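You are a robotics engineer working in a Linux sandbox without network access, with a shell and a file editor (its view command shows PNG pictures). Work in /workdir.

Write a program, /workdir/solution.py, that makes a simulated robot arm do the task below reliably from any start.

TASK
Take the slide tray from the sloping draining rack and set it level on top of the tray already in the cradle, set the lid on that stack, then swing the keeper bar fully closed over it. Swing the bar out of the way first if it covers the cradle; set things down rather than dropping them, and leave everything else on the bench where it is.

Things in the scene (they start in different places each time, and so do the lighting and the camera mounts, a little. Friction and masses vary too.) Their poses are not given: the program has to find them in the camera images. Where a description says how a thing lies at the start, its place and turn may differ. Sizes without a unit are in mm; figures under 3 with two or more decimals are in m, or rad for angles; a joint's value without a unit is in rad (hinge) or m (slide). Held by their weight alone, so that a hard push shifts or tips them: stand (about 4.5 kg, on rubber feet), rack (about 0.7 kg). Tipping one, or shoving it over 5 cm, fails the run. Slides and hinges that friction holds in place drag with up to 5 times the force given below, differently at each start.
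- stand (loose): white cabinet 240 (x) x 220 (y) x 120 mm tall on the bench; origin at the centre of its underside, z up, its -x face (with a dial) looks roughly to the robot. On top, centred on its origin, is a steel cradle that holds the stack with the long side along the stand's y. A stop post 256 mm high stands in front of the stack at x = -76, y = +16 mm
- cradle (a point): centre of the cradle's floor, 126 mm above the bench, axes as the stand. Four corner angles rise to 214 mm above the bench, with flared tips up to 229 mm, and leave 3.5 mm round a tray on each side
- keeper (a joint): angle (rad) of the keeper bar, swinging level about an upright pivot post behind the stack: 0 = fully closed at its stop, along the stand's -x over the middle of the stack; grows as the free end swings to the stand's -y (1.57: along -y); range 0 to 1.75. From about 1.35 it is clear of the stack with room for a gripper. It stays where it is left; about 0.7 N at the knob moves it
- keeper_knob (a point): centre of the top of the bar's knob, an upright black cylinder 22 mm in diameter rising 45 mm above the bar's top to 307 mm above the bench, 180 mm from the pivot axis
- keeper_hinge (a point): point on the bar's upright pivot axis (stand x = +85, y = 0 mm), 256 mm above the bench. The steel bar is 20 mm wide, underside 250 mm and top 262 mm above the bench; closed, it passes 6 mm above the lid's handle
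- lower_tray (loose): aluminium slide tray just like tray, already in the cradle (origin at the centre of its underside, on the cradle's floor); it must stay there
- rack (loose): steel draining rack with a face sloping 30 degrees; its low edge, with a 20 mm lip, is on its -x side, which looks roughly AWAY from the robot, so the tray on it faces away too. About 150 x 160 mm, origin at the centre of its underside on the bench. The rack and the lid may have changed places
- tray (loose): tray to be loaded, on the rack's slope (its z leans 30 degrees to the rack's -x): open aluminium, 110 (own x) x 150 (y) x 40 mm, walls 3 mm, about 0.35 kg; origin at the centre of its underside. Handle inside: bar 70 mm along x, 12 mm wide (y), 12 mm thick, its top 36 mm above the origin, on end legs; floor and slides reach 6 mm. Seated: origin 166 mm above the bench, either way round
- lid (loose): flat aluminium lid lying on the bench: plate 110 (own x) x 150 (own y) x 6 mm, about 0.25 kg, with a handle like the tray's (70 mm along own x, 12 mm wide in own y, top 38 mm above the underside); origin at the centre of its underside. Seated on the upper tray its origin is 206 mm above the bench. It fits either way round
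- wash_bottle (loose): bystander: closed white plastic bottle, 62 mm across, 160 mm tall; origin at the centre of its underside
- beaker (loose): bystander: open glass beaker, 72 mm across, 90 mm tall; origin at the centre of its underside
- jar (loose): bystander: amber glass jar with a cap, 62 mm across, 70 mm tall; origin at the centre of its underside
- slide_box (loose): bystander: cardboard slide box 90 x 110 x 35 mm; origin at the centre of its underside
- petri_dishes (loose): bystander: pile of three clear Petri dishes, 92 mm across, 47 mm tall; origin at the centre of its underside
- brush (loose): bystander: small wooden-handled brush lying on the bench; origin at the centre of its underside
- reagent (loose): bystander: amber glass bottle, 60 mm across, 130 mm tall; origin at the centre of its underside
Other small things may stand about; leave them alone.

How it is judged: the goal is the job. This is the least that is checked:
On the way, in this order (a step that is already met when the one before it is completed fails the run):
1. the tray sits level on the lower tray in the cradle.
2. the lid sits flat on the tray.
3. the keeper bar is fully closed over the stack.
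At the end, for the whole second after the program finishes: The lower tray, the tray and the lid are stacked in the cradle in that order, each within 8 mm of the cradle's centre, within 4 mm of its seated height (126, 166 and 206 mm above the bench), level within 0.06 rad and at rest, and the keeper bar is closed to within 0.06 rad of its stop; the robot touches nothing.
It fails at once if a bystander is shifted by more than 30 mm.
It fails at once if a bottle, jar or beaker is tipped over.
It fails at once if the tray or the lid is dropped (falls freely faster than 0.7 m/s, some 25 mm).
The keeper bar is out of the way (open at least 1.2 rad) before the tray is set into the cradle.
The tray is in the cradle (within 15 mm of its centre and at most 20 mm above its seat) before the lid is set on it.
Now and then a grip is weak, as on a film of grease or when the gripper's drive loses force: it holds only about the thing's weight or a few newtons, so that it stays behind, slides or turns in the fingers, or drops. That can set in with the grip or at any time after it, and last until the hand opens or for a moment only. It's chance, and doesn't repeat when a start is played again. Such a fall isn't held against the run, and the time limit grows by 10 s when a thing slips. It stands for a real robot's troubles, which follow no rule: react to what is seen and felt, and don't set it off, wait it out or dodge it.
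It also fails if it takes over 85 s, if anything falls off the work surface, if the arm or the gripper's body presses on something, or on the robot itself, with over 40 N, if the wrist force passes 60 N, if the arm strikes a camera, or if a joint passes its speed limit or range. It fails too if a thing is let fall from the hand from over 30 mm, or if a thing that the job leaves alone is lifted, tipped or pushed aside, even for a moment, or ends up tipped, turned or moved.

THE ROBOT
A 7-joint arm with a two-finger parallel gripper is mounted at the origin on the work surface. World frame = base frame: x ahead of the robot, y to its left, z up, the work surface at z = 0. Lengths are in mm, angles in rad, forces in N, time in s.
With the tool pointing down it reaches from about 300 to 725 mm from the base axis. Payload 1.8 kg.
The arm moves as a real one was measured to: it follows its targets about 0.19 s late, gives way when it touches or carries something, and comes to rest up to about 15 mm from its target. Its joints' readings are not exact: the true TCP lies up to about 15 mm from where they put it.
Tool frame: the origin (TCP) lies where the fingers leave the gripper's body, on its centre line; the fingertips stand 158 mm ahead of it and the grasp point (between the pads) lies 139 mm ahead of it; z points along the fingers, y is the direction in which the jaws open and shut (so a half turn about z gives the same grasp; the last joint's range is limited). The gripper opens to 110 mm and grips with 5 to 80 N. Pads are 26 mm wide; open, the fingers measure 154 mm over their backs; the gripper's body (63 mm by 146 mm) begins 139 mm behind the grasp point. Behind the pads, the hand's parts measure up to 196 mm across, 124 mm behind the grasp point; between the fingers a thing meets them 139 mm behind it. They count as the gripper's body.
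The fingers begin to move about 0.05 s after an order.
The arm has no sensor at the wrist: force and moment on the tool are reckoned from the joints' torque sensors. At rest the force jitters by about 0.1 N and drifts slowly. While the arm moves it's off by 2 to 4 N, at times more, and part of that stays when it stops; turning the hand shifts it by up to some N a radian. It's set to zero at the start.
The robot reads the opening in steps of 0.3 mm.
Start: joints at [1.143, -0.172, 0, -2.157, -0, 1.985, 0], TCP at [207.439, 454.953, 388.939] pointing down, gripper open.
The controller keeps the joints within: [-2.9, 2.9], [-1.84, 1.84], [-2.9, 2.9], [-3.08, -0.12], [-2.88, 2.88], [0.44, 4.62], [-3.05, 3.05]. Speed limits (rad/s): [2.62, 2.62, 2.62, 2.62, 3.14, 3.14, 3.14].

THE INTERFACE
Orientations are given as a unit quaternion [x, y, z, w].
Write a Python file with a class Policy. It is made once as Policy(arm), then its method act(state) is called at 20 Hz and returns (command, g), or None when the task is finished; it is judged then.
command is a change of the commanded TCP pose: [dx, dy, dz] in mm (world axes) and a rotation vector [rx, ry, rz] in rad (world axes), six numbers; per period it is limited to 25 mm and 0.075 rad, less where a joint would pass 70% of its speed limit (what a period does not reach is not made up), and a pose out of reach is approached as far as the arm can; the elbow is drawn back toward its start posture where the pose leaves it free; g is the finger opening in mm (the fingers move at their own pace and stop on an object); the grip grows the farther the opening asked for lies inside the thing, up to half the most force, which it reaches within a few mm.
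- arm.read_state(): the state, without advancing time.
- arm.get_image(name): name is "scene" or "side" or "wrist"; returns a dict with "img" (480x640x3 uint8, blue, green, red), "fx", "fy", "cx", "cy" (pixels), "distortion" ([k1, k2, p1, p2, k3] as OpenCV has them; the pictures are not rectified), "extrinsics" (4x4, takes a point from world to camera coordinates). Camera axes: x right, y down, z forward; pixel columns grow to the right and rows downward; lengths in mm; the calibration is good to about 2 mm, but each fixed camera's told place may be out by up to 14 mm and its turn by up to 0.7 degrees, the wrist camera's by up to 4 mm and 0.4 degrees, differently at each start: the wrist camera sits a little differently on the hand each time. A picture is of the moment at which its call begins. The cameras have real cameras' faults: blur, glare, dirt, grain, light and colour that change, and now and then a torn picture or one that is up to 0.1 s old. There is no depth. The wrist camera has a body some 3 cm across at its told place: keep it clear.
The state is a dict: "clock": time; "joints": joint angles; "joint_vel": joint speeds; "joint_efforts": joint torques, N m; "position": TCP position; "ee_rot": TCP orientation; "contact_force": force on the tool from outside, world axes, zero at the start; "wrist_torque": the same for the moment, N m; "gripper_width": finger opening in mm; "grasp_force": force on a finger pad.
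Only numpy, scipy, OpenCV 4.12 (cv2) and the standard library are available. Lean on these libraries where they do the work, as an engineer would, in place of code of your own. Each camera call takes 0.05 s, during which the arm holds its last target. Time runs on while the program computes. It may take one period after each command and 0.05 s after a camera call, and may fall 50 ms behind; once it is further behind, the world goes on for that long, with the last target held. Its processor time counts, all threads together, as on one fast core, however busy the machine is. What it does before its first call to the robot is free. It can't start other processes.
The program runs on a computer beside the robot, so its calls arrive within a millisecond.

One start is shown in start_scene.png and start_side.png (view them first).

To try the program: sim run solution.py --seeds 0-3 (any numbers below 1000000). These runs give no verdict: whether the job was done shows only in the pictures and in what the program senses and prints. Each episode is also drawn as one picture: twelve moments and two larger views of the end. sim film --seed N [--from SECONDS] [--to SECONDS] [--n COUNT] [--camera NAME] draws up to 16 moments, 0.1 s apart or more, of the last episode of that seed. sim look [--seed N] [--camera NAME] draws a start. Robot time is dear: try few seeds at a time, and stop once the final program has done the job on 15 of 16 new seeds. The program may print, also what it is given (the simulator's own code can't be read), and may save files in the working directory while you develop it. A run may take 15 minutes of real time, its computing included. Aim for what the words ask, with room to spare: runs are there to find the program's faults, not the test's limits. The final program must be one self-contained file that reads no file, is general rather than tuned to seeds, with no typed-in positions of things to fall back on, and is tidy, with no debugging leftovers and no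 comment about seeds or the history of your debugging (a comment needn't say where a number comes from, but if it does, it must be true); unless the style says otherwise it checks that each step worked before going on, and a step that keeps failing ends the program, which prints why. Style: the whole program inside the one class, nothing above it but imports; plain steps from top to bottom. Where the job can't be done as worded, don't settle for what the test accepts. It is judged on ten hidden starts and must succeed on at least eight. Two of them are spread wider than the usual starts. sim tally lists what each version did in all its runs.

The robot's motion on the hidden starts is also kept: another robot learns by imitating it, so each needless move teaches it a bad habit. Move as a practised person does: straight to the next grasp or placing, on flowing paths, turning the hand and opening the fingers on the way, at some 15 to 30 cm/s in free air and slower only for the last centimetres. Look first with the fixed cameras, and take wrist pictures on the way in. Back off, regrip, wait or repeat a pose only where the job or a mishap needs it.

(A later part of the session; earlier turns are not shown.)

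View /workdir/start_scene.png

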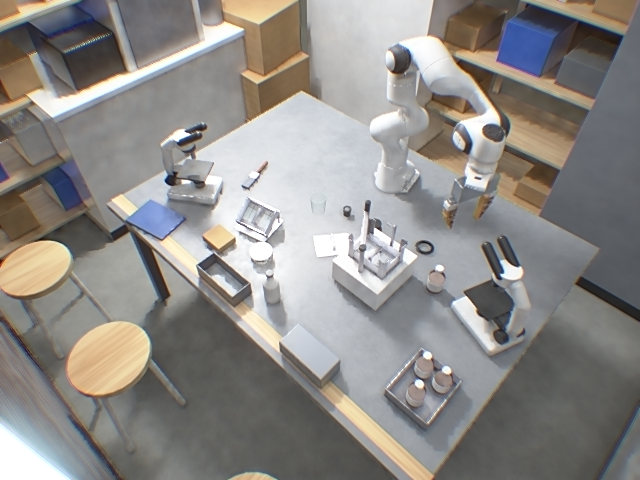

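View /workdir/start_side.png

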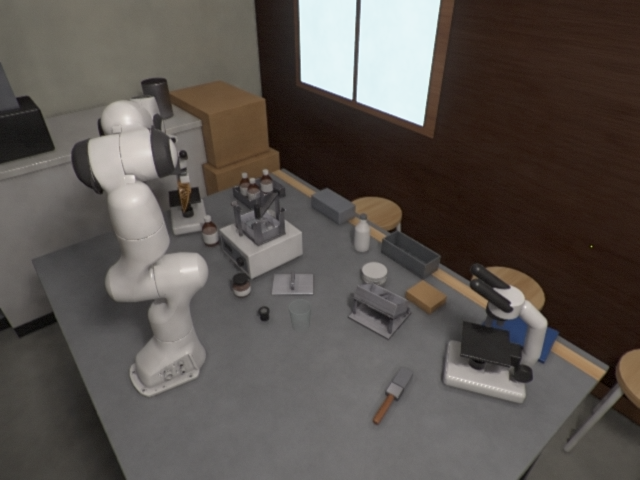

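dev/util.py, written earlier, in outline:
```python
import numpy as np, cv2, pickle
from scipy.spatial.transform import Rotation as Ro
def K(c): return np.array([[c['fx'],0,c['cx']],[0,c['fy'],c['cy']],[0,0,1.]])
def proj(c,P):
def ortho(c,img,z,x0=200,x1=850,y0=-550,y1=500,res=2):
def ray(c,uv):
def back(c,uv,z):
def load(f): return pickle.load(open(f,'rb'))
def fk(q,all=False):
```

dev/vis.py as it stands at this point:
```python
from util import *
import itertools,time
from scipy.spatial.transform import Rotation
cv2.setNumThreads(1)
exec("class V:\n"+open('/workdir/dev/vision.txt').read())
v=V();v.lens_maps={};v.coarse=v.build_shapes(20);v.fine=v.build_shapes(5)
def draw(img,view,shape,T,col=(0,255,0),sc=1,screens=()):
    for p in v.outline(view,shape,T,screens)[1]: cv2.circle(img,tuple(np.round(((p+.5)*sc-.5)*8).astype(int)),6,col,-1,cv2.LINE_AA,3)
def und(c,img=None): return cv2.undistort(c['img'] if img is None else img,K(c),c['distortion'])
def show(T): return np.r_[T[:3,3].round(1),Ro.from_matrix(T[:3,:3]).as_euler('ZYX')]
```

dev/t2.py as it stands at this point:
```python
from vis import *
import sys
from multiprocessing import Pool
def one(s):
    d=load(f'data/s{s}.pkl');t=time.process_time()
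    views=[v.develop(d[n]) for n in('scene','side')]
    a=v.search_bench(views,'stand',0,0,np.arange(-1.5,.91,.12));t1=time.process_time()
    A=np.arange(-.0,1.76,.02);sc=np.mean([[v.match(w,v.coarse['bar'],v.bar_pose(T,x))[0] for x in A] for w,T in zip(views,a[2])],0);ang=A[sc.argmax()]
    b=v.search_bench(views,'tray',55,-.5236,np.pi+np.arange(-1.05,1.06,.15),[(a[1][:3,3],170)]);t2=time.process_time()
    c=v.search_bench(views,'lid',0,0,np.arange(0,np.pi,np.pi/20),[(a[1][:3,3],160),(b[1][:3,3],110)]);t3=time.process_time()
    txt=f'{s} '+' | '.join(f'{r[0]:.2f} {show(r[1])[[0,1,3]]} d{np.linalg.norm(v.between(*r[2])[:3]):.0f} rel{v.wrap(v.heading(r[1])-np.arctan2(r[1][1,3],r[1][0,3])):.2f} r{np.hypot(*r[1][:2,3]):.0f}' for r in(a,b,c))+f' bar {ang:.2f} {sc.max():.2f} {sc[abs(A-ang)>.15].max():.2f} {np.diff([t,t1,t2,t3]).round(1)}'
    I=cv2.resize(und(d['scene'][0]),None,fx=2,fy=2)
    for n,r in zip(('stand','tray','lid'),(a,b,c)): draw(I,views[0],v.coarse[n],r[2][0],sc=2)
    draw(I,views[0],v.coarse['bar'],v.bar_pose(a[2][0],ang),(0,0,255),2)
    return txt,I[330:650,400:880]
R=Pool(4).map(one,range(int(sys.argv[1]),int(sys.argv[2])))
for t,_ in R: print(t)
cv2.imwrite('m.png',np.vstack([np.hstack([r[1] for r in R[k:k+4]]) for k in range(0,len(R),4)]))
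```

```bash
cd /workdir; python3 - <<'E'
s=open('dev/vision.txt').read()
s=s.replace('''        pivot = [(85, 0, 9, 120, 250)]
''','''        pivot = [(85, 0, 9, 120, 250)]
        bench = np.linalg.inv(self.frame((0, 0, self.RACK_HEIGHT), pitch=-self.RACK_SLOPE))
        rack = [box((-73, 77), (-80, 80), (0, 4), bench), box((-59, 64), (-80, 80), (-4, 0)),
                box((-59, -55), (-80, 80), (0, 20))]
        rack += [box((46, 54), (66 * s, 74 * s), (4, 74), bench) for s in (-1, 1)]
''').replace('''            "lid": self.shape(lid(0)''','''            "rack+tray": self.shape(rack + tray(0), spacing),
            "lid": self.shape(lid(0)''')
a=s.index('    def search_bench');b=s.index('    def fit(')
f=s[a:b].replace("turns, taken=()):","turns, slack, taken=()):").replace("own[1], 45, 3,","own[1], slack, 3,").replace("for _ in range(4)","for _ in range(5)")
f=f.replace('''(score, mean pose, pose per camera).

        turns are counted from the direction away from the robot; taken lists (place, radius) to skip.''','''(score, mean pose, pose per camera).

        turns are counted from the direction away from the robot, slack is how far the two cameras
        may disagree, and taken lists (place, radius) to skip.''')
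s=s[:a]+f+s[b:]
s=s[:s.index('    def bar_pose')]
head='''import itertools

import cv2
import numpy as np
from scipy.spatial.transform import Rotation


class Policy:
    """Opens the keeper bar, stacks the tray and the lid in the cradle, and closes the bar.

    Things are found by matching their edges: first in the fixed cameras, then in wrist pictures
    taken on the way in. Poses are 4x4 matrices in mm; the "hand" pose is that of the grasp point.
    The steps are generators that yield one command per period.
    """

    GRASP_POINT = 139.0                     # ahead of the TCP
    HANDLE = 32.0                           # grasp height above a thing's underside
    SEAT = {"tray": 166.0, "lid": 206.0}
    RACK_HEIGHT, RACK_SLOPE = 51.0, np.pi / 6
    OVER_BOTTLES, OVER_BAR, OVER_KNOB = 185.0, 274.0, 335.0   # heights of a carried thing's underside
    BAR_CLEAR = 1.36                        # the bar no longer covers the cradle
    HANDLE_OPENING, KNOB_OPENING = 40.0, 56.0
    FAST, NEAR, SLOW = 270.0, 150.0, 60.0   # mm/s
    ACCELERATION, BRAKING = 1000.0, 500.0   # mm/s^2
    LEVER = np.array([1, 1, 1, 220, 220, 220.0])   # weighs turning against travel
    JOINT_SPEEDS = np.array([0.9, 0.85, 0.9, 0.8, 1.2, 1.2, 1.7])   # the arm strays if driven faster
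    LAG = 0.19
    TRIES = 4

    def __init__(self, arm):
        cv2.setNumThreads(1)
        self.arm = arm
        self.coarse, self.fine = self.build_shapes(20), self.build_shapes(5)
        self.lens_maps = {}
        self.pose = {}                      # stand, tray and lid, as last seen
        self.sightings = {}
        self.angle = 0.0                    # of the keeper bar
        self.stack = "stand"                # what the stand looks like at present
        self.held, self.in_hand = None, None
        self.watch, self.watched_at = None, -1.0
        self.opening = 110.0
        self.steps = self.do_job()

    def act(self, state):
        self.sense(state)
        try:
            return next(self.steps, None)
        except RuntimeError as reason:
            print(f"Stopped at {self.now:.1f} s: {reason}")
            return None

    # ------------------------------------------------------------------ the job

    def do_job(self):
        self.calibrate_wrist_camera()
        self.survey_bench()
        open_angle = self.choose_open_angle()
        self.begin_motion()
        if open_angle is None:
            yield from self.pass_over_stand()
        else:
            yield from self.swing_bar(open_angle)
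        yield from self.load("tray")
        yield from self.load("lid")
        yield from self.swing_bar(0.0)
        print(f"Done at {self.now:.1f} s: tray and lid seated, bar at {self.angle:.3f} rad.")

    def survey_bench(self):
        views = self.fixed_views()
        score, stand, per_camera = self.search_bench(views, "stand", 0, 0, np.arange(-1.5, 1.0, 0.13), 54)
        self.require(score > 0.2, "the fixed cameras do not show the stand")
        self.pose["stand"] = stand
        self.camera_shifts = [self.frame(pose[:3, 3] - stand[:3, 3]) for pose in per_camera]
        self.align(views)

        angles = np.arange(0, 1.76, 0.02)
        scores = [sum(self.match(view, self.coarse["bar"], self.bar_pose(a))[0] for view in views) for a in angles]
        self.angle = angles[np.argmax(scores)]

        taken = [(stand[:3, 3], 170)]
        score, self.pose["tray"], _ = self.search_bench(
            views, "rack+tray", self.RACK_HEIGHT, -self.RACK_SLOPE, np.pi + np.arange(-1.2, 1.21, 0.12), 24, taken)
        self.require(score > 0.2, "the fixed cameras do not show the tray on its rack")
        taken.append((self.pose["tray"][:3, 3], 110))
        score, self.pose["lid"], _ = self.search_bench(views, "lid", 0, 0, np.arange(0, 3.1, 0.157), 24, taken)
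        self.require(score > 0.2, "the fixed cameras do not show the lid")

    def pass_over_stand(self):
        """Rise over the stand on the way to the tray, measuring it in passing."""
        self.start_watching(self.see_stand, "stand")
        over = self.pose["stand"] @ self.frame((-40, 0, 365), roll=np.pi)
        yield from self.climb_toward(over)
        yield from self.move(lambda: over, self.FAST, blend=60)

    def swing_bar(self, target):
        closing = target == 0

        def knob(height):
            return lambda: self.knob_grasp(self.angle, height)

        for _ in range(self.TRIES):
            self.opening = self.KNOB_OPENING
            self.start_watching(self.see_stand_and_bar, "stand", "bar")
            yield from self.climb_toward(knob(365)())
            yield from self.move(knob(360), self.FAST, blend=25, onward=100)
            yield from self.move(knob(335), self.NEAR, blend=8, onward=100,
                                 ready=lambda: self.seen("bar") and self.off_line(knob(335)()) < 6)
            self.require(self.seen("stand"), "the wrist camera does not find the stand")
            if (yield from self.move(knob(291), 100, until=self.bump(14))):
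                yield from self.settle(knob(291), 3.0)
                if (yield from self.grip(22)):
                    yield from self.turn_bar(target)
                yield from self.release(self.KNOB_OPENING - 12)

            self.start_watching(self.see_stand_and_bar, "stand", "bar")
            above = self.moved(self.aim, (0, 0, knob(355)()[2, 3] - self.aim[2, 3]))
            yield from self.move(lambda: above, self.NEAR, blend=0 if closing else 15,
                                 ready=lambda: self.seen("bar"))
            in_place = abs(self.angle - target) < (0.03 if closing else 0.08)
            if self.seen("bar") and in_place and (closing or self.angle > self.BAR_CLEAR - 0.02):
                return
            print(f"The bar is at {self.angle:.2f} rad instead of {target:.2f}; taking it again.")
        raise RuntimeError("the keeper bar will not " + ("close" if closing else "open"))

    def turn_bar(self, target):
        """Lead the gripped knob along its arc to the target angle, or up against the stop."""
        self.start_watching(self.see_stand)
        angle = self.angle = self.angle_of(self.hand)
        way = np.sign(target - angle)
        offset = self.between(self.knob_grasp(angle, 291), self.aim)
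        speed, at_stop = 0.0, None
        while way * (angle - target) < 0.14 and self.width > 10:
            left = max(180 * way * (target - angle) - 4, 0)
            speed = min(speed + self.BRAKING * self.dt, 180, np.sqrt(28 ** 2 + 1.4 * self.BRAKING * left))
            angle += way * speed * self.dt / 180
            offset *= 0.9
            self.aim = self.moved(self.knob_grasp(angle, 291), offset)
            yield from self.tick()
            self.angle = self.angle_of(self.hand)
            if target == 0:
                if at_stop is None and self.angle < 0.08:
                    at_stop = self.bump(6, -self.pose["stand"][:3, 1])
                if at_stop and at_stop():
                    break
            elif way * (target - self.angle) < 0.02:
                break

    def load(self, name):
        for _ in range(self.TRIES):
            _, grasp, route = self.plan(name, self.angle)
            if (yield from self.pick(name, grasp, route)) and (yield from self.carry(name, route)):
                yield from self.set_down(name)
            if (yield from self.let_go_and_check(name)):
                self.stack = "stand+" + name
                return
            print(f"The {name} is not seated at {self.now:.1f} s; taking it again.")
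        raise RuntimeError(f"the {name} could not be seated in {self.TRIES} tries")

    def pick(self, name, grasp, route):
        def above(height):
            return lambda: self.pose[name] @ self.frame((0, 0, height)) @ grasp

        planned = self.pose[name][:3, 3].copy()
        self.opening = self.HANDLE_OPENING
        self.start_watching(lambda view: self.see_thing(view, name), name)
        if self.off_line(above(0)()) > 40:
            if self.aim[2, 3] > self.OVER_BAR:
                yield from self.move(lambda: route["way in"], self.FAST, blend=50)
            yield from self.move(lambda: self.moved(route["look"], self.pose[name][:3, 3] - planned),
                                 self.FAST, blend=50, onward=200, ready=lambda: self.seen(name, 1))
        yield from self.move(above(40), 200, blend=8, onward=self.SLOW,
                             ready=lambda: self.seen(name) and self.off_line(above(0)(), self.pose[name]) < 6)
        if not self.seen(name) or not (yield from self.move(above(0), self.SLOW, until=self.bump(12))):
            return False
        yield from self.settle(above(0), 2.0)
        if not (yield from self.grip(12)):
            return False
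        self.held, self.in_hand = name, np.linalg.inv(self.hand) @ self.pose[name]
        return True

    def carry(self, name, route):
        """Lift the thing clear and bring it over the cradle; False if it does not come along."""
        self.start_watching(self.see_held, "held")
        start, depth = self.aim, self.in_hand[2, 3]
        clear = self.moved(start, 50 * self.pose[name][:3, 2])
        self.trimming = np.ones(6)

        def sliding():
            return self.lost() or self.in_hand[2, 3] > depth + 7

        if not ((yield from self.move(lambda: clear, 110, blend=15, until=sliding))
                and (yield from self.move(lambda: route["lifted"], self.FAST, blend=45, until=sliding))):
            if not self.lost():
                back = self.pose[name] @ np.linalg.inv(self.in_hand)
                yield from self.move(lambda: back, 100, until=self.bump(10))
            return False
        self.start_watching(self.see_held_and_stand, "stand")
        return ((yield from self.move(lambda: route["way out"], self.FAST, blend=40, until=self.lost))
                and (yield from self.move(lambda: self.over_cradle(self.OVER_KNOB), self.FAST, blend=30,
                                          onward=110, until=self.lost)))

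    def set_down(self, name):
        """Lower the thing between the corner angles until it rests on the stack."""
        seat = self.SEAT[name]

        def at(height):
            return lambda: self.over_cradle(height)

        def centred(height, tolerance):
            return lambda: self.off_line(at(height)(), self.pose["stand"]) < tolerance

        for _ in range(self.TRIES):
            self.trimming = np.ones(6)
            yield from self.move(at(self.OVER_BAR), 110, blend=6, onward=70, until=self.lost,
                                 ready=centred(self.OVER_BAR, 6))
            touched = self.bump(8, np.array([0, 0, 1]))

            def stopped():
                return self.lost() or touched()

            if (yield from self.move(at(230), 70, blend=5, onward=self.SLOW, until=stopped, ready=centred(230, 3))):
                self.trimming = np.zeros(6)
                if (yield from self.move(at(seat + 3), self.SLOW, blend=3, onward=25, until=stopped)):
                    yield from self.move(at(seat - 14), 25, until=stopped)
            height = (np.linalg.inv(self.pose["stand"]) @ self.hand @ self.in_hand)[2, 3]
            if self.lost() or height < seat + 6:
                return
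            print(f"The {name} caught {height - seat:.0f} mm above its seat; lifting it to try again.")
        raise RuntimeError(f"the {name} keeps catching in the cradle")

    def let_go_and_check(self, name):
        """Open the hand and draw it back, looking where the thing lies; True if it is seated."""
        stand = self.pose["stand"]
        at_cradle = np.linalg.norm(self.hand[:2, 3] - stand[:2, 3]) < 45
        if at_cradle:
            self.pose[name] = stand @ self.frame((0, 0, self.SEAT[name]))
        yield from self.release(self.HANDLE_OPENING - 8)

        def see(view):
            if at_cradle:
                self.see_stand(view, [(self.fine[name], self.pose[name])])
            self.see_thing(view, name)

        self.start_watching(see, name)
        rise = stand[2, 3] + 345 - self.aim[2, 3] if at_cradle else max(self.pose[name][2, 3] + 100 - self.aim[2, 3], 0)
        above = self.moved(self.aim, rise * self.pose[name][:3, 2])
        yield from self.move(lambda: above, 220, blend=35, ready=lambda: self.seen(name))
        if not self.seen(name):
            yield from self.find_again(name)
        on_stand = np.linalg.inv(self.pose["stand"]) @ self.pose[name]
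        return (np.linalg.norm(on_stand[:2, 3]) < 8 and abs(on_stand[2, 3] - self.SEAT[name]) < 4.5
                and on_stand[2, 2] > np.cos(0.06))

    def find_again(self, name):
        raise RuntimeError("lost")
        yield

    @staticmethod
    def require(condition, reason):
        if not condition:
            raise RuntimeError(reason)

    # ------------------------------------------------------------------ where to go

    def bar_pose(self, angle, stand=None):
        return (self.pose["stand"] if stand is None else stand) @ self.frame((85, 0, 0), angle)

    def knob_grasp(self, angle, height):
        return self.bar_pose(angle) @ self.frame((-180, 0, height), roll=np.pi)

    def angle_of(self, hand):
        x, y = (np.linalg.inv(self.bar_pose(0)) @ hand)[:2, 3]
        return np.arctan2(-y, -x)

    def over_cradle(self, height, in_hand=None):
        """The hand pose that holds the thing level over the cradle, its underside at this height."""
        in_hand = self.in_hand if in_hand is None else in_hand
        gap_to_bar = 30 * np.sin(self.angle) - 75 * np.cos(self.angle) - 10
        x = np.clip((gap_to_bar - 16) / 2, -7, 0) if height > 250 else 0   # midway between bar and stop post
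        place = self.frame((x, 0, height), 0 if in_hand[0, 0] > 0 else np.pi)
        return self.pose["stand"] @ place @ np.linalg.inv(in_hand)

    def choose_open_angle(self):
        """The bar angle that leaves the best way to both things; None if it can stay as it is."""
        def cost(angle):
            return self.plan("tray", angle)[0] + self.plan("lid", angle)[0]

        options = [(cost(angle) + 600 + 500 * abs(angle - 1.53), angle) for angle in (1.4, 1.53, 1.7)]
        if self.angle >= self.BAR_CLEAR:
            options.append((cost(self.angle), None))
        return min(options, key=lambda option: option[0])[1]

    def plan(self, name, angle):
        """Choose a grasp and a short route to the cradle that keeps clear of the stand and its bar.

        Returns the cost, the hand's pose on the thing, and the route's hand poses.
        """
        thing, stand = self.pose[name], self.pose["stand"]
        bar = [(x, 0, 256, 1) for x in range(-180, 1, 30)] + [(-180, 0, z, 1) for z in (276, 296)]
        fixtures = [(x, y, 109, 1) for x in range(-110, 111, 55) for y in (-100, 100)]
        fixtures += [(x, y, 218, 1) for x in (-60, 60) for y in (-80, 80)]
        obstacles = np.vstack([bar @ self.bar_pose(angle)[:3].T, fixtures @ stand[:3].T])
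        compass = np.array([(np.cos(a), np.sin(a), 0) for a in np.arange(8) * np.pi / 4])

        options = []
        for turn, lean in itertools.product((0, np.pi), (-0.5, -0.26, 0, 0.26)):
            grasp = self.frame((0, 0, self.HANDLE), turn, lean, np.pi)
            hand = thing @ grasp
            outward = np.arctan2(hand[1, 3], hand[0, 3])
            tilt = np.arccos(np.clip(-hand[2, 2], -1, 1))
            if abs(self.wrap(self.heading(hand) - outward)) > 2.3 or (tilt > 0.4 and lean != 0):
                continue
            end = self.over_cradle(self.OVER_KNOB, np.linalg.inv(grasp))
            clear = self.moved(hand, 50 * thing[:3, 2])
            level = self.frame((*clear[:2, 3], max(self.OVER_BOTTLES, clear[2, 3])), self.heading(thing)) @ grasp
            swing = self.between(level, end)
            half_turned = self.moved(level, swing * (0, 0, 1, 0.5, 0.5, 0.5))

            # Candidate routes: a side step while lifting, then the place where full height is reached.
            onward = [swing[:3] * (share, share, 0) for share in np.arange(0, 0.7, 0.1)]
            steps = np.vstack([np.zeros((len(onward) + 8, 3)), 35 * compass, 75 * compass, 120 * compass])
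            tops = np.vstack([onward, 40 * compass, 60 * compass, 90 * compass, 125 * compass])
            places = np.stack(np.broadcast_arrays(hand[:3, 3], clear[:3, 3], level[:3, 3] + steps,
                                                  half_turned[:3, 3] + tops, end[:3, 3]))
            corners = (hand, clear, level, half_turned)
            room, stretch = np.full(len(steps), np.inf), np.zeros(len(steps))
            crowding = np.zeros(len(steps))
            for leg, shares in enumerate(((0,), (0, 0.35, 0.7), (0, 0.2, 0.4, 0.6, 0.8, 1))):
                for share in shares:
                    axes = self.moved(corners[leg], share * self.between(*corners[leg:leg + 2]))[:3, :3]
                    gap, reach = self.clearance(axes, places[leg] + share * (places[leg + 1] - places[leg]),
                                                grasp, obstacles)
                    room, stretch = np.minimum(room, gap), np.maximum(stretch, reach)
                    crowding += np.maximum(40 - gap, 0) ** 2
            costs = (np.linalg.norm(np.diff(places, axis=0), axis=2).sum(0) + np.linalg.norm(steps, axis=1)
                     + 0.3 * crowding + 0.7 * np.maximum(40 - room, 0) ** 2 + np.maximum(stretch - 675, 0) ** 2
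                     + 100 * np.linalg.norm(swing[3:]) + 600 * (tilt ** 2 + lean ** 2))
            best = costs.argmin()
            way_in = self.moved(hand, places[3, best] - hand[:3, 3])
            options.append((costs[best], grasp, {
                "way in": self.moved(way_in, self.between(way_in, self.hand) * (0, 0, 0, 0.3, 0.3, 0.3)),
                "look": self.moved(hand, places[2, best] - hand[:3, 3]),
                "lifted": self.moved(level, steps[best]), "way out": self.moved(half_turned, tops[best]),
                "info": (room[best], stretch[best], turn, lean, steps[best], tops[best])}))
        return min(options, key=lambda option: option[0])

    def clearance(self, axes, places, grasp, obstacles):
        """For each hand place: the gap from obstacles to hand, wrist and load, and the arm's stretch."""
        local = ((obstacles - places[:, None]) @ axes).transpose(2, 0, 1)
        on_thing = np.tensordot(grasp[:3, :3], local, 1) + grasp[:3, 3, None, None]
        gaps = []
        for points, centre, half in ((on_thing, (0, 0, 20), (55, 75, 20)),     # load
                                     (local, (0, 0, -70), (15, 55, 70)),       # fingers
                                     (local, (0, 0, -175), (32, 75, 50)),      # gripper body
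                                     (local, (62, -16, -202), (32, 18, 18)),   # camera
                                     (local, (0, 0, -300), (55, 55, 78))):     # last link
            outside = [np.maximum(np.abs(p - c) - h, 0) ** 2 for p, c, h in zip(points, centre, half)]
            gaps.append(np.sqrt(sum(outside).min(1)))
        wrist = places - 329.5 * axes[:, 2]
        inward = -wrist * (1, 1, 0)
        inward -= np.outer(inward @ axes[:, 2], axes[:, 2])
        wrist += 88 * inward / np.linalg.norm(inward, axis=1, keepdims=True)
        gaps.append(np.linalg.norm(obstacles - wrist[:, None], axis=2).min(1) - 70)
        return np.min(gaps, 0) - 11, np.linalg.norm(wrist - (0, 0, 333), axis=1)

    # ------------------------------------------------------------------ moving

    def sense(self, state):
        self.now, self.joints = state["clock"], np.asarray(state["joints"])
        self.force, self.width = np.asarray(state["contact_force"]), state["gripper_width"]
        self.squeeze = state["grasp_force"]
        self.hand = np.eye(4)
        self.hand[:3, :3] = Rotation.from_quat(state["ee_rot"]).as_matrix()
        self.hand[:3, 3] = state["position"] + self.GRASP_POINT * self.hand[:3, 2]

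    def begin_motion(self):
        self.sense(self.arm.read_state())
        self.aim = self.hand.copy()         # where the hand is meant to be, but for the arm's lag
        self.commanded = self.hand @ self.frame((0, 0, -self.GRASP_POINT))
        self.velocity, self.dt = np.zeros(6), 0.05
        self.trim, self.trimming = np.zeros(6), np.ones(6)   # makes up for friction and sag
        self.trail = [(self.now - 1, self.aim)]

    def tick(self):
        """Send one command toward the aim, then read the arm and, if one is due, a wrist picture."""
        sent = self.now
        self.trail = self.trail[-11:] + [(sent, self.aim)]
        step = self.between(self.commanded, self.moved(self.aim, self.trim) @ self.frame((0, 0, -self.GRASP_POINT)))
        step /= max(1, np.linalg.norm(step[:3]) / 24.5, np.linalg.norm(step[3:]) / 0.073,
                    np.abs(self.joint_motion(step, 0)).max() / 0.085)
        self.commanded = self.moved(self.commanded, step)
        yield step, self.opening

        self.require(np.linalg.norm(self.force) < 38, "the hand has run into something")
        due = [next((aim for time, aim in reversed(self.trail) if time <= self.now - self.LAG + shift), self.trail[0][1])
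               for shift in (-0.075, -0.025, 0.025, 0.075)]
        error = np.mean([self.between(self.hand, aim) for aim in due], 0)
        pace = np.linalg.norm(self.between(due[0], due[-1]) * self.LEVER) / 0.15
        self.trim += 3.0 * self.dt * self.trimming * error / (1 + (pace / 130) ** 2)
        self.trim = np.clip(self.trim * self.LEVER, -20, 20) / self.LEVER
        if self.watch and self.now - self.watched_at > 0.14:
            self.watched_at = self.now
            self.watch(self.wrist_view())
            self.sense(self.arm.read_state())
        self.dt = float(np.clip(self.now - sent, 0.05, 0.1))

    def joint_motion(self, change, ahead):
        """The joint motion that gives this change of pose at a point ahead of the TCP."""
        links = ((0, 333, 0), (0, 0, -1), (0, 316, 1), (82.5, 0, 1), (-82.5, 384, -1), (0, 0, 1), (88, 0, 1))
        pose, poses = np.eye(4), []
        for (a, d, twist), joint in zip(links, self.joints):
            cos, sin, flat = np.cos(joint), np.sin(joint), 1 - abs(twist)
            pose = pose @ np.array([[cos, -sin, 0, a], [sin * flat, cos * flat, -twist, -d * twist],
                                    [sin * twist, cos * twist, flat, d * flat], [0, 0, 0, 1]])
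            poses.append(pose)
        axes, origins = np.array(poses)[:, :3, 2], np.array(poses)[:, :3, 3]
        point = origins[-1] + (190.5 + ahead) * axes[-1]
        jacobian = np.hstack([np.cross(axes, point - origins), axes]).T
        return np.linalg.lstsq(jacobian, change, rcond=None)[0]

    def steer(self, goal, speed):
        """Advance the aim toward a goal, within the limits on acceleration and joint speed."""
        way = self.between(self.aim, goal)
        wanted = way * min(speed / (np.linalg.norm(way * self.LEVER) + 1e-9), 1 / self.dt)
        wanted /= max(1, np.abs(self.joint_motion(wanted, self.GRASP_POINT) / self.JOINT_SPEEDS).max(),
                      np.linalg.norm(wanted[3:]) / 0.95)
        change = wanted - self.velocity
        self.velocity += change / max(1, np.linalg.norm(change * self.LEVER) / (self.ACCELERATION * self.dt))
        self.aim = self.moved(self.aim, self.velocity * self.dt)

    def move(self, goal, speed, blend=0, onward=None, until=None, ready=None):
        """Head for goal(), which may shift as pictures come in; False if until() cut the move short.

        With a blend, the move flows into the next one that far from the goal, at the onward speed,
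        provided that ready() holds; if not, it stops at the goal and allows a moment for that.
        """
        waited = 0.0
        while not (until and until()):
            target = goal()
            distance = np.linalg.norm(self.between(self.aim, target) * self.LEVER)
            may_pass = ready is None or ready()
            if distance <= max(blend, 0.5):
                if may_pass or waited > 1.0:
                    self.velocity *= blend > 0
                    return True
                waited += self.dt
            if blend and (may_pass or distance > blend):
                limit = np.sqrt((onward or speed) ** 2 + 2 * self.BRAKING * (distance - blend))
            else:
                limit = np.sqrt(self.BRAKING * distance)
            self.steer(target, min(speed, limit))
            yield from self.tick()
        self.velocity = np.zeros(6)
        return False

    def climb_toward(self, goal):
        """From below the knob's level, gain the goal's height within the first half of the way."""
        if self.aim[2, 3] < 280:
            halfway = self.moved(self.aim, self.between(self.aim, goal) * (0.45, 0.45, 1, 0.6, 0.6, 0.6))
            yield from self.move(lambda: halfway, self.FAST, blend=45)

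    def settle(self, goal, tolerance):
        """Let the lagging arm arrive."""
        deadline = self.now + 0.8
        while self.now < deadline and np.linalg.norm(goal()[:3, 3] - self.hand[:3, 3]) > tolerance:
            self.steer(goal(), 30)
            yield from self.tick()
        self.velocity = np.zeros(6)

    def off_line(self, goal, along=None):
        """How far the hand is from the line through the goal along a pose's z axis."""
        axis = (goal if along is None else along)[:3, 2]
        return np.linalg.norm(np.cross(self.hand[:3, 3] - goal[:3, 3], axis))

    def bump(self, limit, direction=None):
        """A test of whether the force on the hand has changed by more than the limit since now."""
        before = self.force.copy()
        if direction is None:
            return lambda: np.linalg.norm(self.force - before) > limit
        return lambda: (self.force - before) @ direction > limit

    def grip(self, thickness):
        """Close the fingers; True if they stop on something about this thick."""
        self.opening, self.trimming, self.watch = 0.0, np.zeros(6), None
        for _ in range(20):
            before = self.width
            yield from self.tick()
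            if self.width < thickness + 4 and before - self.width < 0.5:
                break
        return abs(self.width - thickness) < 5

    def lost(self):
        return self.width < 5

    def release(self, opening):
        """Ease off any push and open the fingers."""
        strain = self.between(self.aim, self.hand)
        self.aim, self.velocity = self.moved(self.aim, 0.7 * strain[:3]), np.zeros(6)
        self.opening, self.held, self.watch = opening, None, None
        for _ in range(12):
            yield from self.tick()
            if self.width > opening - 6:
                break
        self.trimming = np.ones(6)

    # ------------------------------------------------------------------ looking

    def fixed_views(self):
        views = []
        for camera in ("scene", "side"):
            shots = [self.arm.get_image(camera) for _ in range(2)]
            view = self.develop(shots)
            # The things sought are grey or white, so edges beside brown or blue do not count.
            blue, _, red = cv2.split(cv2.blur(view["image"], (5, 5)).astype(np.float32))
            tint = (red - blue) / (red + blue + 30)
            coloured = cv2.erode((np.abs(tint - np.median(tint[200:330, 200:440])) > 0.12).astype(np.uint8), None)
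            view["field"][cv2.dilate(coloured, None, iterations=3) > 0] = 0
            views.append(view)
        return views

    def align(self, views):
        """Shift the fixed cameras so that they agree on where the stand is."""
        for view, shift in zip(views, self.camera_shifts):
            view["matrix"], view["eye"] = view["matrix"] @ shift, view["eye"] - shift[:3, 3]
        return views

    def calibrate_wrist_camera(self):
        """Find how the camera really sits on the hand from where it sees the fingers."""
        shot = self.arm.get_image("wrist")
        view = self.develop([dict(shot, img=shot["img"][..., [0, 0, 0]])], 2)   # amber is darkest in blue
        rows = []
        for side in (-1, 1):
            y = side * self.width / 2
            corners = np.array([(-13, y, -40), (-13, y, 19), (12.5, y, 19), (12.5, y + side * 17, -30)])
            for start, end in zip(corners, corners[1:]):
                rows += [[*point, *(end - start) / np.linalg.norm(end - start), 0]
                         for point in np.linspace(start, end, 22)[1:-1]]
        fingers = {"edge": np.array(rows), "to_box": np.zeros((0, 4, 4)), "half": np.zeros((0, 3))}
        _, pose = self.search_near(view, fingers, self.hand, 7, 0.7, (0,), heights=(-3, 0, 3))
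        pose, share, _ = self.fit(view, fingers, pose, self.hand, (3, 3, 3, 0.004, 0.004, 0.004))
        told = np.asarray(shot["extrinsics"])
        self.mount_error = told @ pose @ np.linalg.inv(told @ self.hand) if share > 0.5 else np.eye(4)

    def wrist_view(self):
        shot = self.arm.get_image("wrist")
        view = self.develop([dict(shot, extrinsics=self.mount_error @ shot["extrinsics"])], 2)
        for side in (-1, 1):
            finger = np.array([(x, side * (self.width / 2 + y), z, 1) for x in (-16, 16)
                               for y, z in ((-3, 21), (5, 21), (-3, -110), (44, -70), (50, -110))])
            outline = cv2.convexHull(self.project(view, finger @ self.hand[:3].T).astype(np.int32))
            cv2.fillConvexPoly(view["free"], outline, 0)
        return view

    def start_watching(self, look, *forget):
        self.watch = look
        for name in forget:
            self.sightings[name] = []

    def seen(self, name, times=2):
        return len(self.sightings[name]) >= times

    def remember(self, name, pose):
        """Add a sighting and return the median of the last three, which drops stale or torn pictures."""
        self.sightings[name].append(pose)
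        return self.moved(pose, np.median([self.between(pose, other) for other in self.sightings[name][-3:]], 0))

    def see_stand(self, view, screens=()):
        screens = [(self.fine["bar"], self.bar_pose(self.angle)), *screens]
        known = pose = self.pose["stand"]
        if len(screens) == 1 and not self.seen("stand"):
            _, known = _, pose = self.search_near(view, self.coarse[self.stack], pose, 36, 3,
                                                  (-0.06, -0.03, 0, 0.03, 0.06), screens, (-8, 0, 8))
        else:
            _, pose = self.search_near(view, self.coarse[self.stack], pose, 9, 1.5, (0,), screens)
        pose, share, count = self.fit(view, self.fine[self.stack], pose, known, (6, 6, 4, 0.012, 0.012, 0.02), screens)
        if share < 0.45 or count < 90:
            return None
        self.pose["stand"] = self.remember("stand", pose)
        return pose

    def see_stand_and_bar(self, view):
        stand = self.see_stand(view)
        if stand is None:
            return
        angles = self.angle + np.linspace(-0.12, 0.12, 21)
        scores = [self.match(view, self.coarse["bar"], self.bar_pose(a, stand))[0] for a in angles]
        guess = self.bar_pose(angles[np.argmax(scores)], stand)
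        pose, share, count = self.fit(view, self.fine["bar"], guess, guess, (0.5, 0.5, 2, 0.001, 0.001, 0.03))
        if share > 0.45 and count > 50:
            self.sightings["bar"].append(self.heading(np.linalg.inv(stand) @ pose))
            self.angle = np.median(self.sightings["bar"][-3:])

    def see_thing(self, view, name):
        screens = [(self.fine["bar"], self.bar_pose(self.angle))]
        if self.seen(name):
            _, guess = self.search_near(view, self.coarse[name], self.pose[name], 12, 1.5, (0,), screens, (-4, 0, 4))
        else:
            _, guess = self.search_near(view, self.coarse[name], self.pose[name], 45, 2.5,
                                        np.linspace(-0.12, 0.12, 7), screens, (-10, 0, 10))
        pose, share, count = self.fit(view, self.fine[name], guess, guess, (10, 10, 8, 0.015, 0.015, 0.05), screens)
        if share > 0.55 and count > 110:
            self.pose[name] = self.remember(name, pose)

    def see_held(self, view):
        guess = self.hand @ self.in_hand
        pose, share, count = self.fit(view, self.fine[self.held], guess, guess, (4, 4, 4, 0.04, 0.04, 0.04))
        if share > 0.5 and count > 60:
            self.in_hand = self.remember("held", np.linalg.inv(self.hand) @ pose)

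    def see_held_and_stand(self, view):
        self.see_held(view)
        self.see_stand(view, [(self.fine[self.held], self.hand @ self.in_hand)])

'''
s=s.replace('''        grey = sum(cv2.cvtColor(s["img"].astype(np.float32), cv2.COLOR_BGR2GRAY) for s in shots) / len(shots)
        grey = cv2.remap(grey, *self.lens_maps[key], cv2.INTER_LINEAR, borderMode=cv2.BORDER_REPLICATE)
        grey = cv2.GaussianBlur(grey, (5, 5), 0.7)
''','''        images = [cv2.remap(s["img"], *self.lens_maps[key], cv2.INTER_LINEAR, borderMode=cv2.BORDER_REPLICATE)
                  for s in shots]
        grey = sum(cv2.cvtColor(image, cv2.COLOR_BGR2GRAY).astype(np.float32) for image in images) / len(images)
        grey = cv2.GaussianBlur(grey, (5, 5), 0.7)
''').replace('''matrix @ extrinsics[:3],
''','''matrix @ extrinsics[:3], "image": images[0],
''')
open('solution.py','w').write(head+s.rstrip()+'\n')
E
cat > dev/vis.py <<'E'
from util import *
import time,sys
sys.path.insert(0,'/workdir')
from solution import Policy
class Arm:
    def __init__(s,d): s.d=d;s.n=0
    def get_image(s,n): s.n+=1;return s.d[n][s.n%len(s.d[n])]
    def read_state(s): return s.d['st']
v=Policy(None)
def draw(img,view,shape,T,col=(0,255,0),sc=1,screens=()):
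    for p in v.outline(view,shape,T,screens)[1]: cv2.circle(img,tuple(np.round(((p+.5)*sc-.5)*8).astype(int)),6,col,-1,cv2.LINE_AA,3)
def und(c,img=None): return cv2.undistort(c['img'] if img is None else img,K(c),c['distortion'])
def show(T): return np.r_[T[:3,3].round(1),Ro.from_matrix(T[:3,:3]).as_euler('ZYX')]
E
cat > dev/t2.py <<'E'
from vis import *
from multiprocessing import Pool
def one(s):
    d=load(f'data/s{s}.pkl');v.arm=Arm(d);v.sense(d['st']);t=time.process_time()
    res=[];fits=[]
    v.search_bench=lambda *a:(res.append(Policy.search_bench(v,*a)),res[-1])[1]
    v.fit=lambda *a:(fits.append(Policy.fit(v,*a)),fits[-1])[1]
    v.calibrate_wrist_camera();v.survey_bench();t1=time.process_time();a=v.choose_open_angle();t2=time.process_time()
    cal=(np.linalg.inv(v.hand)@fits[0][0])[:3,3]
    txt=f'{s} cal {cal.round(1)} {fits[0][1]:.2f} '+' | '.join(f'{r[0]:.2f} d{np.linalg.norm(v.between(*r[2])[:3]):.0f}' for r in res)+f' bar {v.angle:.2f}->{a} t {t1-t:.1f} {t2-t1:.2f}'
    for n in('tray','lid'):
        c,g,r=v.plan(n,a or v.angle);txt+=f"\n     {n} {(np.linalg.inv(v.pose['stand'])@v.pose[n])[:2,3].round()} {c:.0f} {np.hstack(r.get('info',[0])).round(2)}"
    view=v.align(v.fixed_views())[0]
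    I=cv2.resize(view['image'],None,fx=2,fy=2)
    for n,k in zip(('stand','rack+tray','lid'),('stand','tray','lid')): draw(I,view,v.coarse[n],v.pose[k],sc=2)
    draw(I,view,v.coarse['bar'],v.bar_pose(v.angle),(0,0,255),2)
    return txt,I[330:650,400:880],cal
R=Pool(4).map(one,range(int(sys.argv[1]),int(sys.argv[2])))
for t in R: print(t[0])
print(np.mean([r[2] for r in R],0),np.std([r[2] for r in R],0))
cv2.imwrite('m.png',np.vstack([np.hstack([r[1] for r in R[k:k+4]]) for k in range(0,len(R),4)]))
E
export OMP_NUM_THREADS=1; python3 dev/t2.py 0 24
```

View /workdir/m.png

```text
0 cal [-0.3  1.8 -0.8] 0.68 0.41 d18 | 0.43 d4 | 0.48 d9 bar 1.38->None t 1.8 0.12
     tray [  51. -381.] 759 [ 59.45 567.38   3.14  -0.26   0.     0.     0.     1.26  81.3    0.  ]
     lid [ 182. -553.] 953 [ 44.77 628.26   3.14   0.     0.     0.     0.   -22.11 290.92   0.  ]
1 cal [-0.4 -1.8 -0.7] 0.72 0.36 d42 | 0.38 d8 | 0.45 d13 bar 0.90->1.53 t 1.6 0.06
     tray [  59. -620.] 970 [ 58.83 635.62   3.14  -0.5    0.     0.     0.   -78.74 306.19   0.  ]
     lid [  30. -321.] 675 [ 47.81 565.39   0.     0.     0.     0.     0.   -40.     0.     0.  ]
2 cal [-1.4  1.7  0.2] 0.65 0.40 d16 | 0.45 d9 | 0.64 d4 bar 0.72->1.4 t 1.6 0.06
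     tray [ 150. -215.] 784 [ 32.7  612.09   3.14  -0.5    0.     0.     0.   -29.22  49.64   0.  ]
     lid [  11. -521.] 808 [ 68.27 534.84   3.14   0.     0.     0.     0.    39.07 205.02   0.  ]
3 cal [ 1.8  0.8 -1.3] 0.79 0.37 d37 | 0.50 d28 | 0.63 d26 bar 1.18->1.53 t 1.6 0.12
     tray [  92. -518.] 879 [ 64.29 610.41   3.14  -0.26   0.     0.     0.   -46.87 216.92   0.  ]
     lid [   1. -813.] 1040 [ 72.54 568.52   0.     0.     0.     0.     0.    11.4  487.94   0.  ]
4 cal [4.3 1.9 1.5] 0.75 0.34 d27 | 0.48 d7 | 0.52 d4 bar 0.90->1.7 t 1.7 0.06
     tray [ -27. -305.] 637 [ 34.47 549.59   3.14  -0.26   0.     0.     0.    12.36 180.77   0.  ]
     lid [ -48. -635.] 864 [ 79.39 557.46   0.     0.     0.     0.     0.    76.54 373.78   0.  ]
5 cal [2.5 1.  2.9] 0.76 0.37 d4 | 0.46 d7 | 0.52 d3 bar 0.50->1.53 t 1.6 0.09
     tray [ 195. -593.] 902 [ 45.9  650.53   3.14  -0.26   0.     0.     0.   -57.69 315.15   0.  ]
     lid [  93. -404.] 818 [ 52.7  533.36   0.     0.     0.     0.     0.    -2.87  83.09   0.  ]
6 cal [ 1.3  2.1 -2.8] 0.77 0.36 d21 | 0.37 d28 | 0.49 d7 bar 1.36->None t 1.7 0.08
     tray [  -5. -305.] 1256 [ 20.36 455.04   3.14  -0.5  -24.75 -24.75   0.   -42.43 -42.43   0.  ]
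     lid [ 187. -557.] 891 [ 76.13 650.99   3.14   0.     0.     0.     0.   -52.66 229.67   0.  ]
7 cal [ 1.7 -0.1 -1. ] 0.85 0.41 d7 | 0.48 d7 | 0.47 d0 bar 1.20->1.53 t 1.6 0.10
     tray [ 132. -709.] 990 [ 95.82 665.32   3.14  -0.26   0.     0.     0.   -25.94 364.59   0.  ]
     lid [  72. -461.] 844 [ 41.75 526.91   0.     0.     0.     0.     0.     1.64 187.1    0.  ]
8 cal [ 1.  -0.3 -1.2] 0.62 0.36 d38 | 0.42 d17 | 0.39 d13 bar 0.90->1.53 t 1.6 0.06
     tray [ -73. -264.] 707 [ 41.68 493.38   3.14  -0.26   0.     0.     0.     2.2   28.99   0.  ]
     lid [  -8. -568.] 875 [ 56.5  584.05   3.14   0.     0.     0.     0.   -10.5  283.86   0.  ]
9 cal [ 1.9  2.8 -1.1] 0.79 0.36 d20 | 0.41 d9 | 0.51 d13 bar 1.20->1.7 t 1.6 0.06
     tray [   5. -271.] 824 [ 31.84 536.76   3.14  -0.26 -35.     0.     0.   -60.     0.     0.  ]
     lid [  20. -633.] 858 [ 55.08 576.24   0.     0.     0.     0.     0.   -30.3  379.04   0.  ]
10 cal [-1.6  2.5  1.1] 0.78 0.36 d47 | 0.50 d25 | 0.59 d18 bar 1.12->1.53 t 1.5 0.06
     tray [ 253. -781.] 1202 [ 56.41 636.99   3.14  -0.5    0.     0.     0.   -69.4  504.87   0.  ]
     lid [  89. -401.] 723 [ 62.13 503.14   0.     0.     0.     0.     0.    -0.97  82.41   0.  ]
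11 cal [-0.9 -1.8  1.8] 0.72 0.34 d17 | 0.38 d24 | 0.46 d12 bar 0.82->1.53 t 1.5 0.08
     tray [ 174. -589.] 961 [ 44.44 607.98   3.14  -0.5    0.     0.     0.   -52.68 309.63   0.  ]
     lid [ 113. -387.] 789 [ 42.95 607.48   3.14   0.     0.     0.     0.    -8.67  80.57   0.  ]
12 cal [ 2.5  0.1 -2.6] 0.79 0.37 d31 | 0.46 d13 | 0.55 d7 bar 1.16->1.4 t 1.6 0.06
     tray [ 232. -472.] 906 [ 63.64 605.07   3.14  -0.5    0.     0.     0.   -76.26 207.62   0.  ]
     lid [ 166. -244.] 734 [ 31.78 635.61   0.     0.     0.     0.     0.    28.28  28.28   0.  ]
13 cal [ 1.9  3.1 -2.1] 0.62 0.41 d23 | 0.46 d12 | 0.58 d12 bar 1.02->1.53 t 1.5 0.09
     tray [  74. -564.] 855 [ 37.53 659.12   3.14  -0.26   0.     0.     0.   -14.22 289.25   0.  ]
     lid [  -6. -376.] 780 [ 42.6  567.19   0.     0.     0.     0.     0.    23.84 148.65   0.  ]
14 cal [-0.2  1.4 -0.9] 0.80 0.39 d34 | 0.47 d7 | 0.46 d4 bar 0.64->1.4 t 1.6 0.06
     tray [-140. -634.] 950 [ 42.57 626.56   3.14  -0.26   0.     0.     0.    30.98 392.72   0.  ]
     lid [  53. -262.] 985 [ 38.37 668.57   3.14   0.26 -84.85 -84.85   0.   -88.39 -88.39   0.  ]
15 cal [ 1.5 -3.1 -2.6] 0.80 0.39 d28 | 0.45 d6 | 0.46 d7 bar 0.72->1.4 t 1.5 0.09
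     tray [ 122. -511.] 829 [ 54.13 558.9    3.14  -0.26   0.     0.     0.   -18.52 210.61   0.  ]
     lid [ 188. -205.] 857 [ 37.51 580.05   0.    -0.26   0.     0.     0.    28.28  28.28   0.  ]
16 cal [-0.6  0.3 -2.4] 0.61 0.39 d23 | 0.43 d18 | 0.57 d13 bar 0.32->1.53 t 1.6 0.06
     tray [ 109. -632.] 940 [ 62.69 679.42   3.14  -0.26   0.     0.     0.   -35.8  324.84   0.  ]
     lid [  89. -416.] 709 [ 39.93 574.28   0.     0.     0.     0.     0.   -11.98 127.48   0.  ]
17 cal [ 3.8  0.5 -2.8] 0.82 0.37 d34 | 0.41 d3 | 0.45 d8 bar 0.70->1.53 t 1.5 0.06
     tray [  42. -507.] 794 [ 52.6  651.16   3.14  -0.26   0.     0.     0.    -7.97 206.16   0.  ]
     lid [ -64. -276.] 594 [ 40.02 530.83   0.     0.     0.     0.     0.    46.78 132.72   0.  ]
18 cal [-0.8  1.6 -2.6] 0.77 0.36 d25 | 0.40 d24 | 0.56 d24 bar 1.16->1.53 t 1.7 0.09
     tray [ 100. -765.] 1048 [ 56.09 659.24   3.14  -0.26   0.     0.     0.    15.72 470.23   0.  ]
     lid [ 135. -328.] 773 [ 47.75 642.46   3.14   0.     0.     0.     0.     0.    40.     0.  ]
19 cal [ 1.2 -1.4 -0.2] 0.67 0.42 d24 | 0.49 d7 | 0.66 d3 bar 0.36->1.53 t 1.5 0.06
     tray [ 261. -720.] 1154 [ 38.52 642.27   3.14  -0.5    0.     0.     0.   -74.38 471.94   0.  ]
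     lid [ 188. -493.] 858 [ 37.45 542.5    3.14   0.     0.     0.     0.   -29.32 210.06   0.  ]
20 cal [ 2.8  1.3 -1.4] 0.69 0.39 d38 | 0.46 d9 | 0.61 d11 bar 0.80->1.53 t 1.6 0.06
     tray [ 119. -442.] 788 [ 50.36 626.95   3.14  -0.26   0.     0.     0.   -19.76 135.72   0.  ]
     lid [ 170. -681.] 923 [ 82.94 624.17   0.     0.     0.     0.     0.   -10.91 351.52   0.  ]
21 cal [ 1.   0.9 -1.7] 0.75 0.37 d15 | 0.48 d4 | 0.59 d17 bar 1.06->1.53 t 1.5 0.09
     tray [ -30. -331.] 726 [ 46.39 514.06   3.14  -0.26   0.     0.     0.     3.04  70.24   0.  ]
     lid [ 148. -561.] 888 [ 71.91 644.07   0.     0.     0.     0.     0.   -44.39 228.42   0.  ]
22 cal [0.4 1.5 1. ] 0.72 0.38 d17 | 0.49 d0 | 0.51 d16 bar 1.50->None t 1.5 0.08
     tray [ -65. -519.] 797 [ 42.26 565.4    3.14  -0.26   0.     0.     0.    20.59 255.5    0.  ]
     lid [  -7. -269.] 745 [ 53.28 479.12   0.    -0.26   0.     0.     0.   -28.28  28.28   0.  ]
23 cal [ 0.6  1.4 -3.5] 0.69 0.40 d32 | 0.51 d3 | 0.56 d4 bar 1.20->1.53 t 1.4 0.08
     tray [ 175. -731.] 1042 [ 44.79 669.44   3.14  -0.26   0.     0.     0.   -32.03 462.     0.  ]
     lid [ 190. -370.] 808 [ 42.02 586.46   3.14   0.     0.     0.     0.   -33.25 121.21   0.  ]
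[ 0.996  0.76  -0.962] [1.546 1.516 1.639]
```

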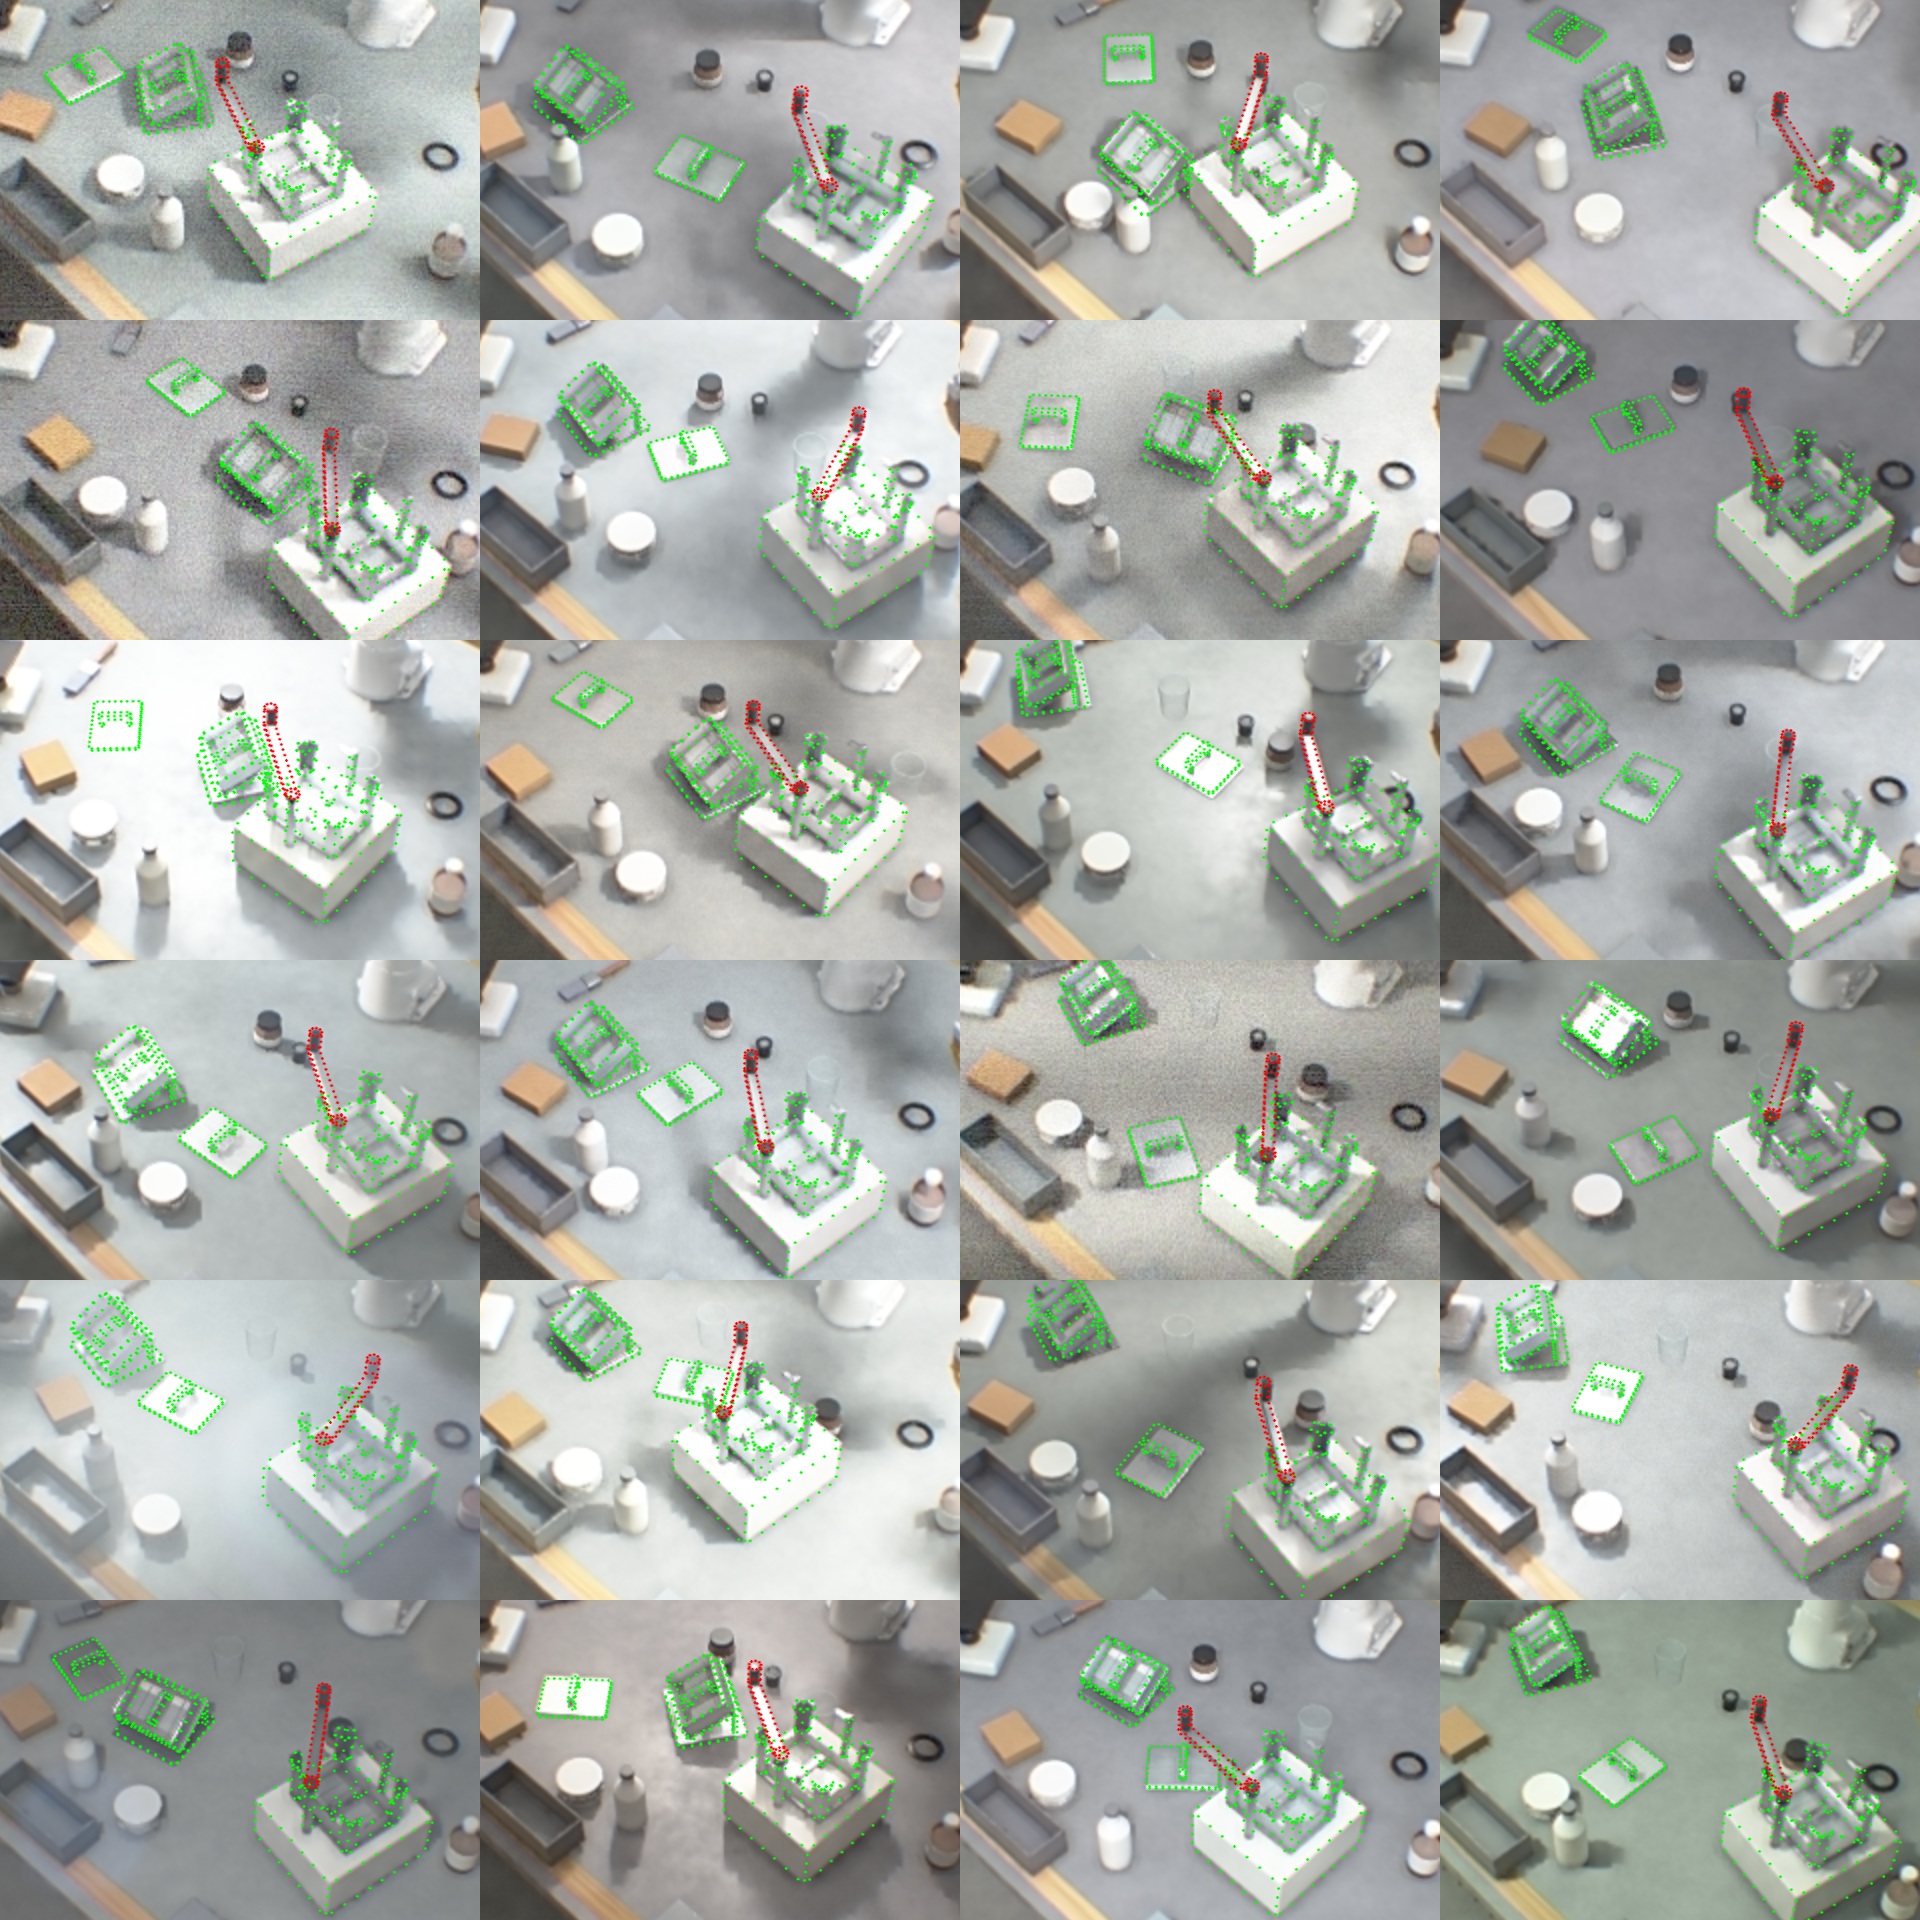

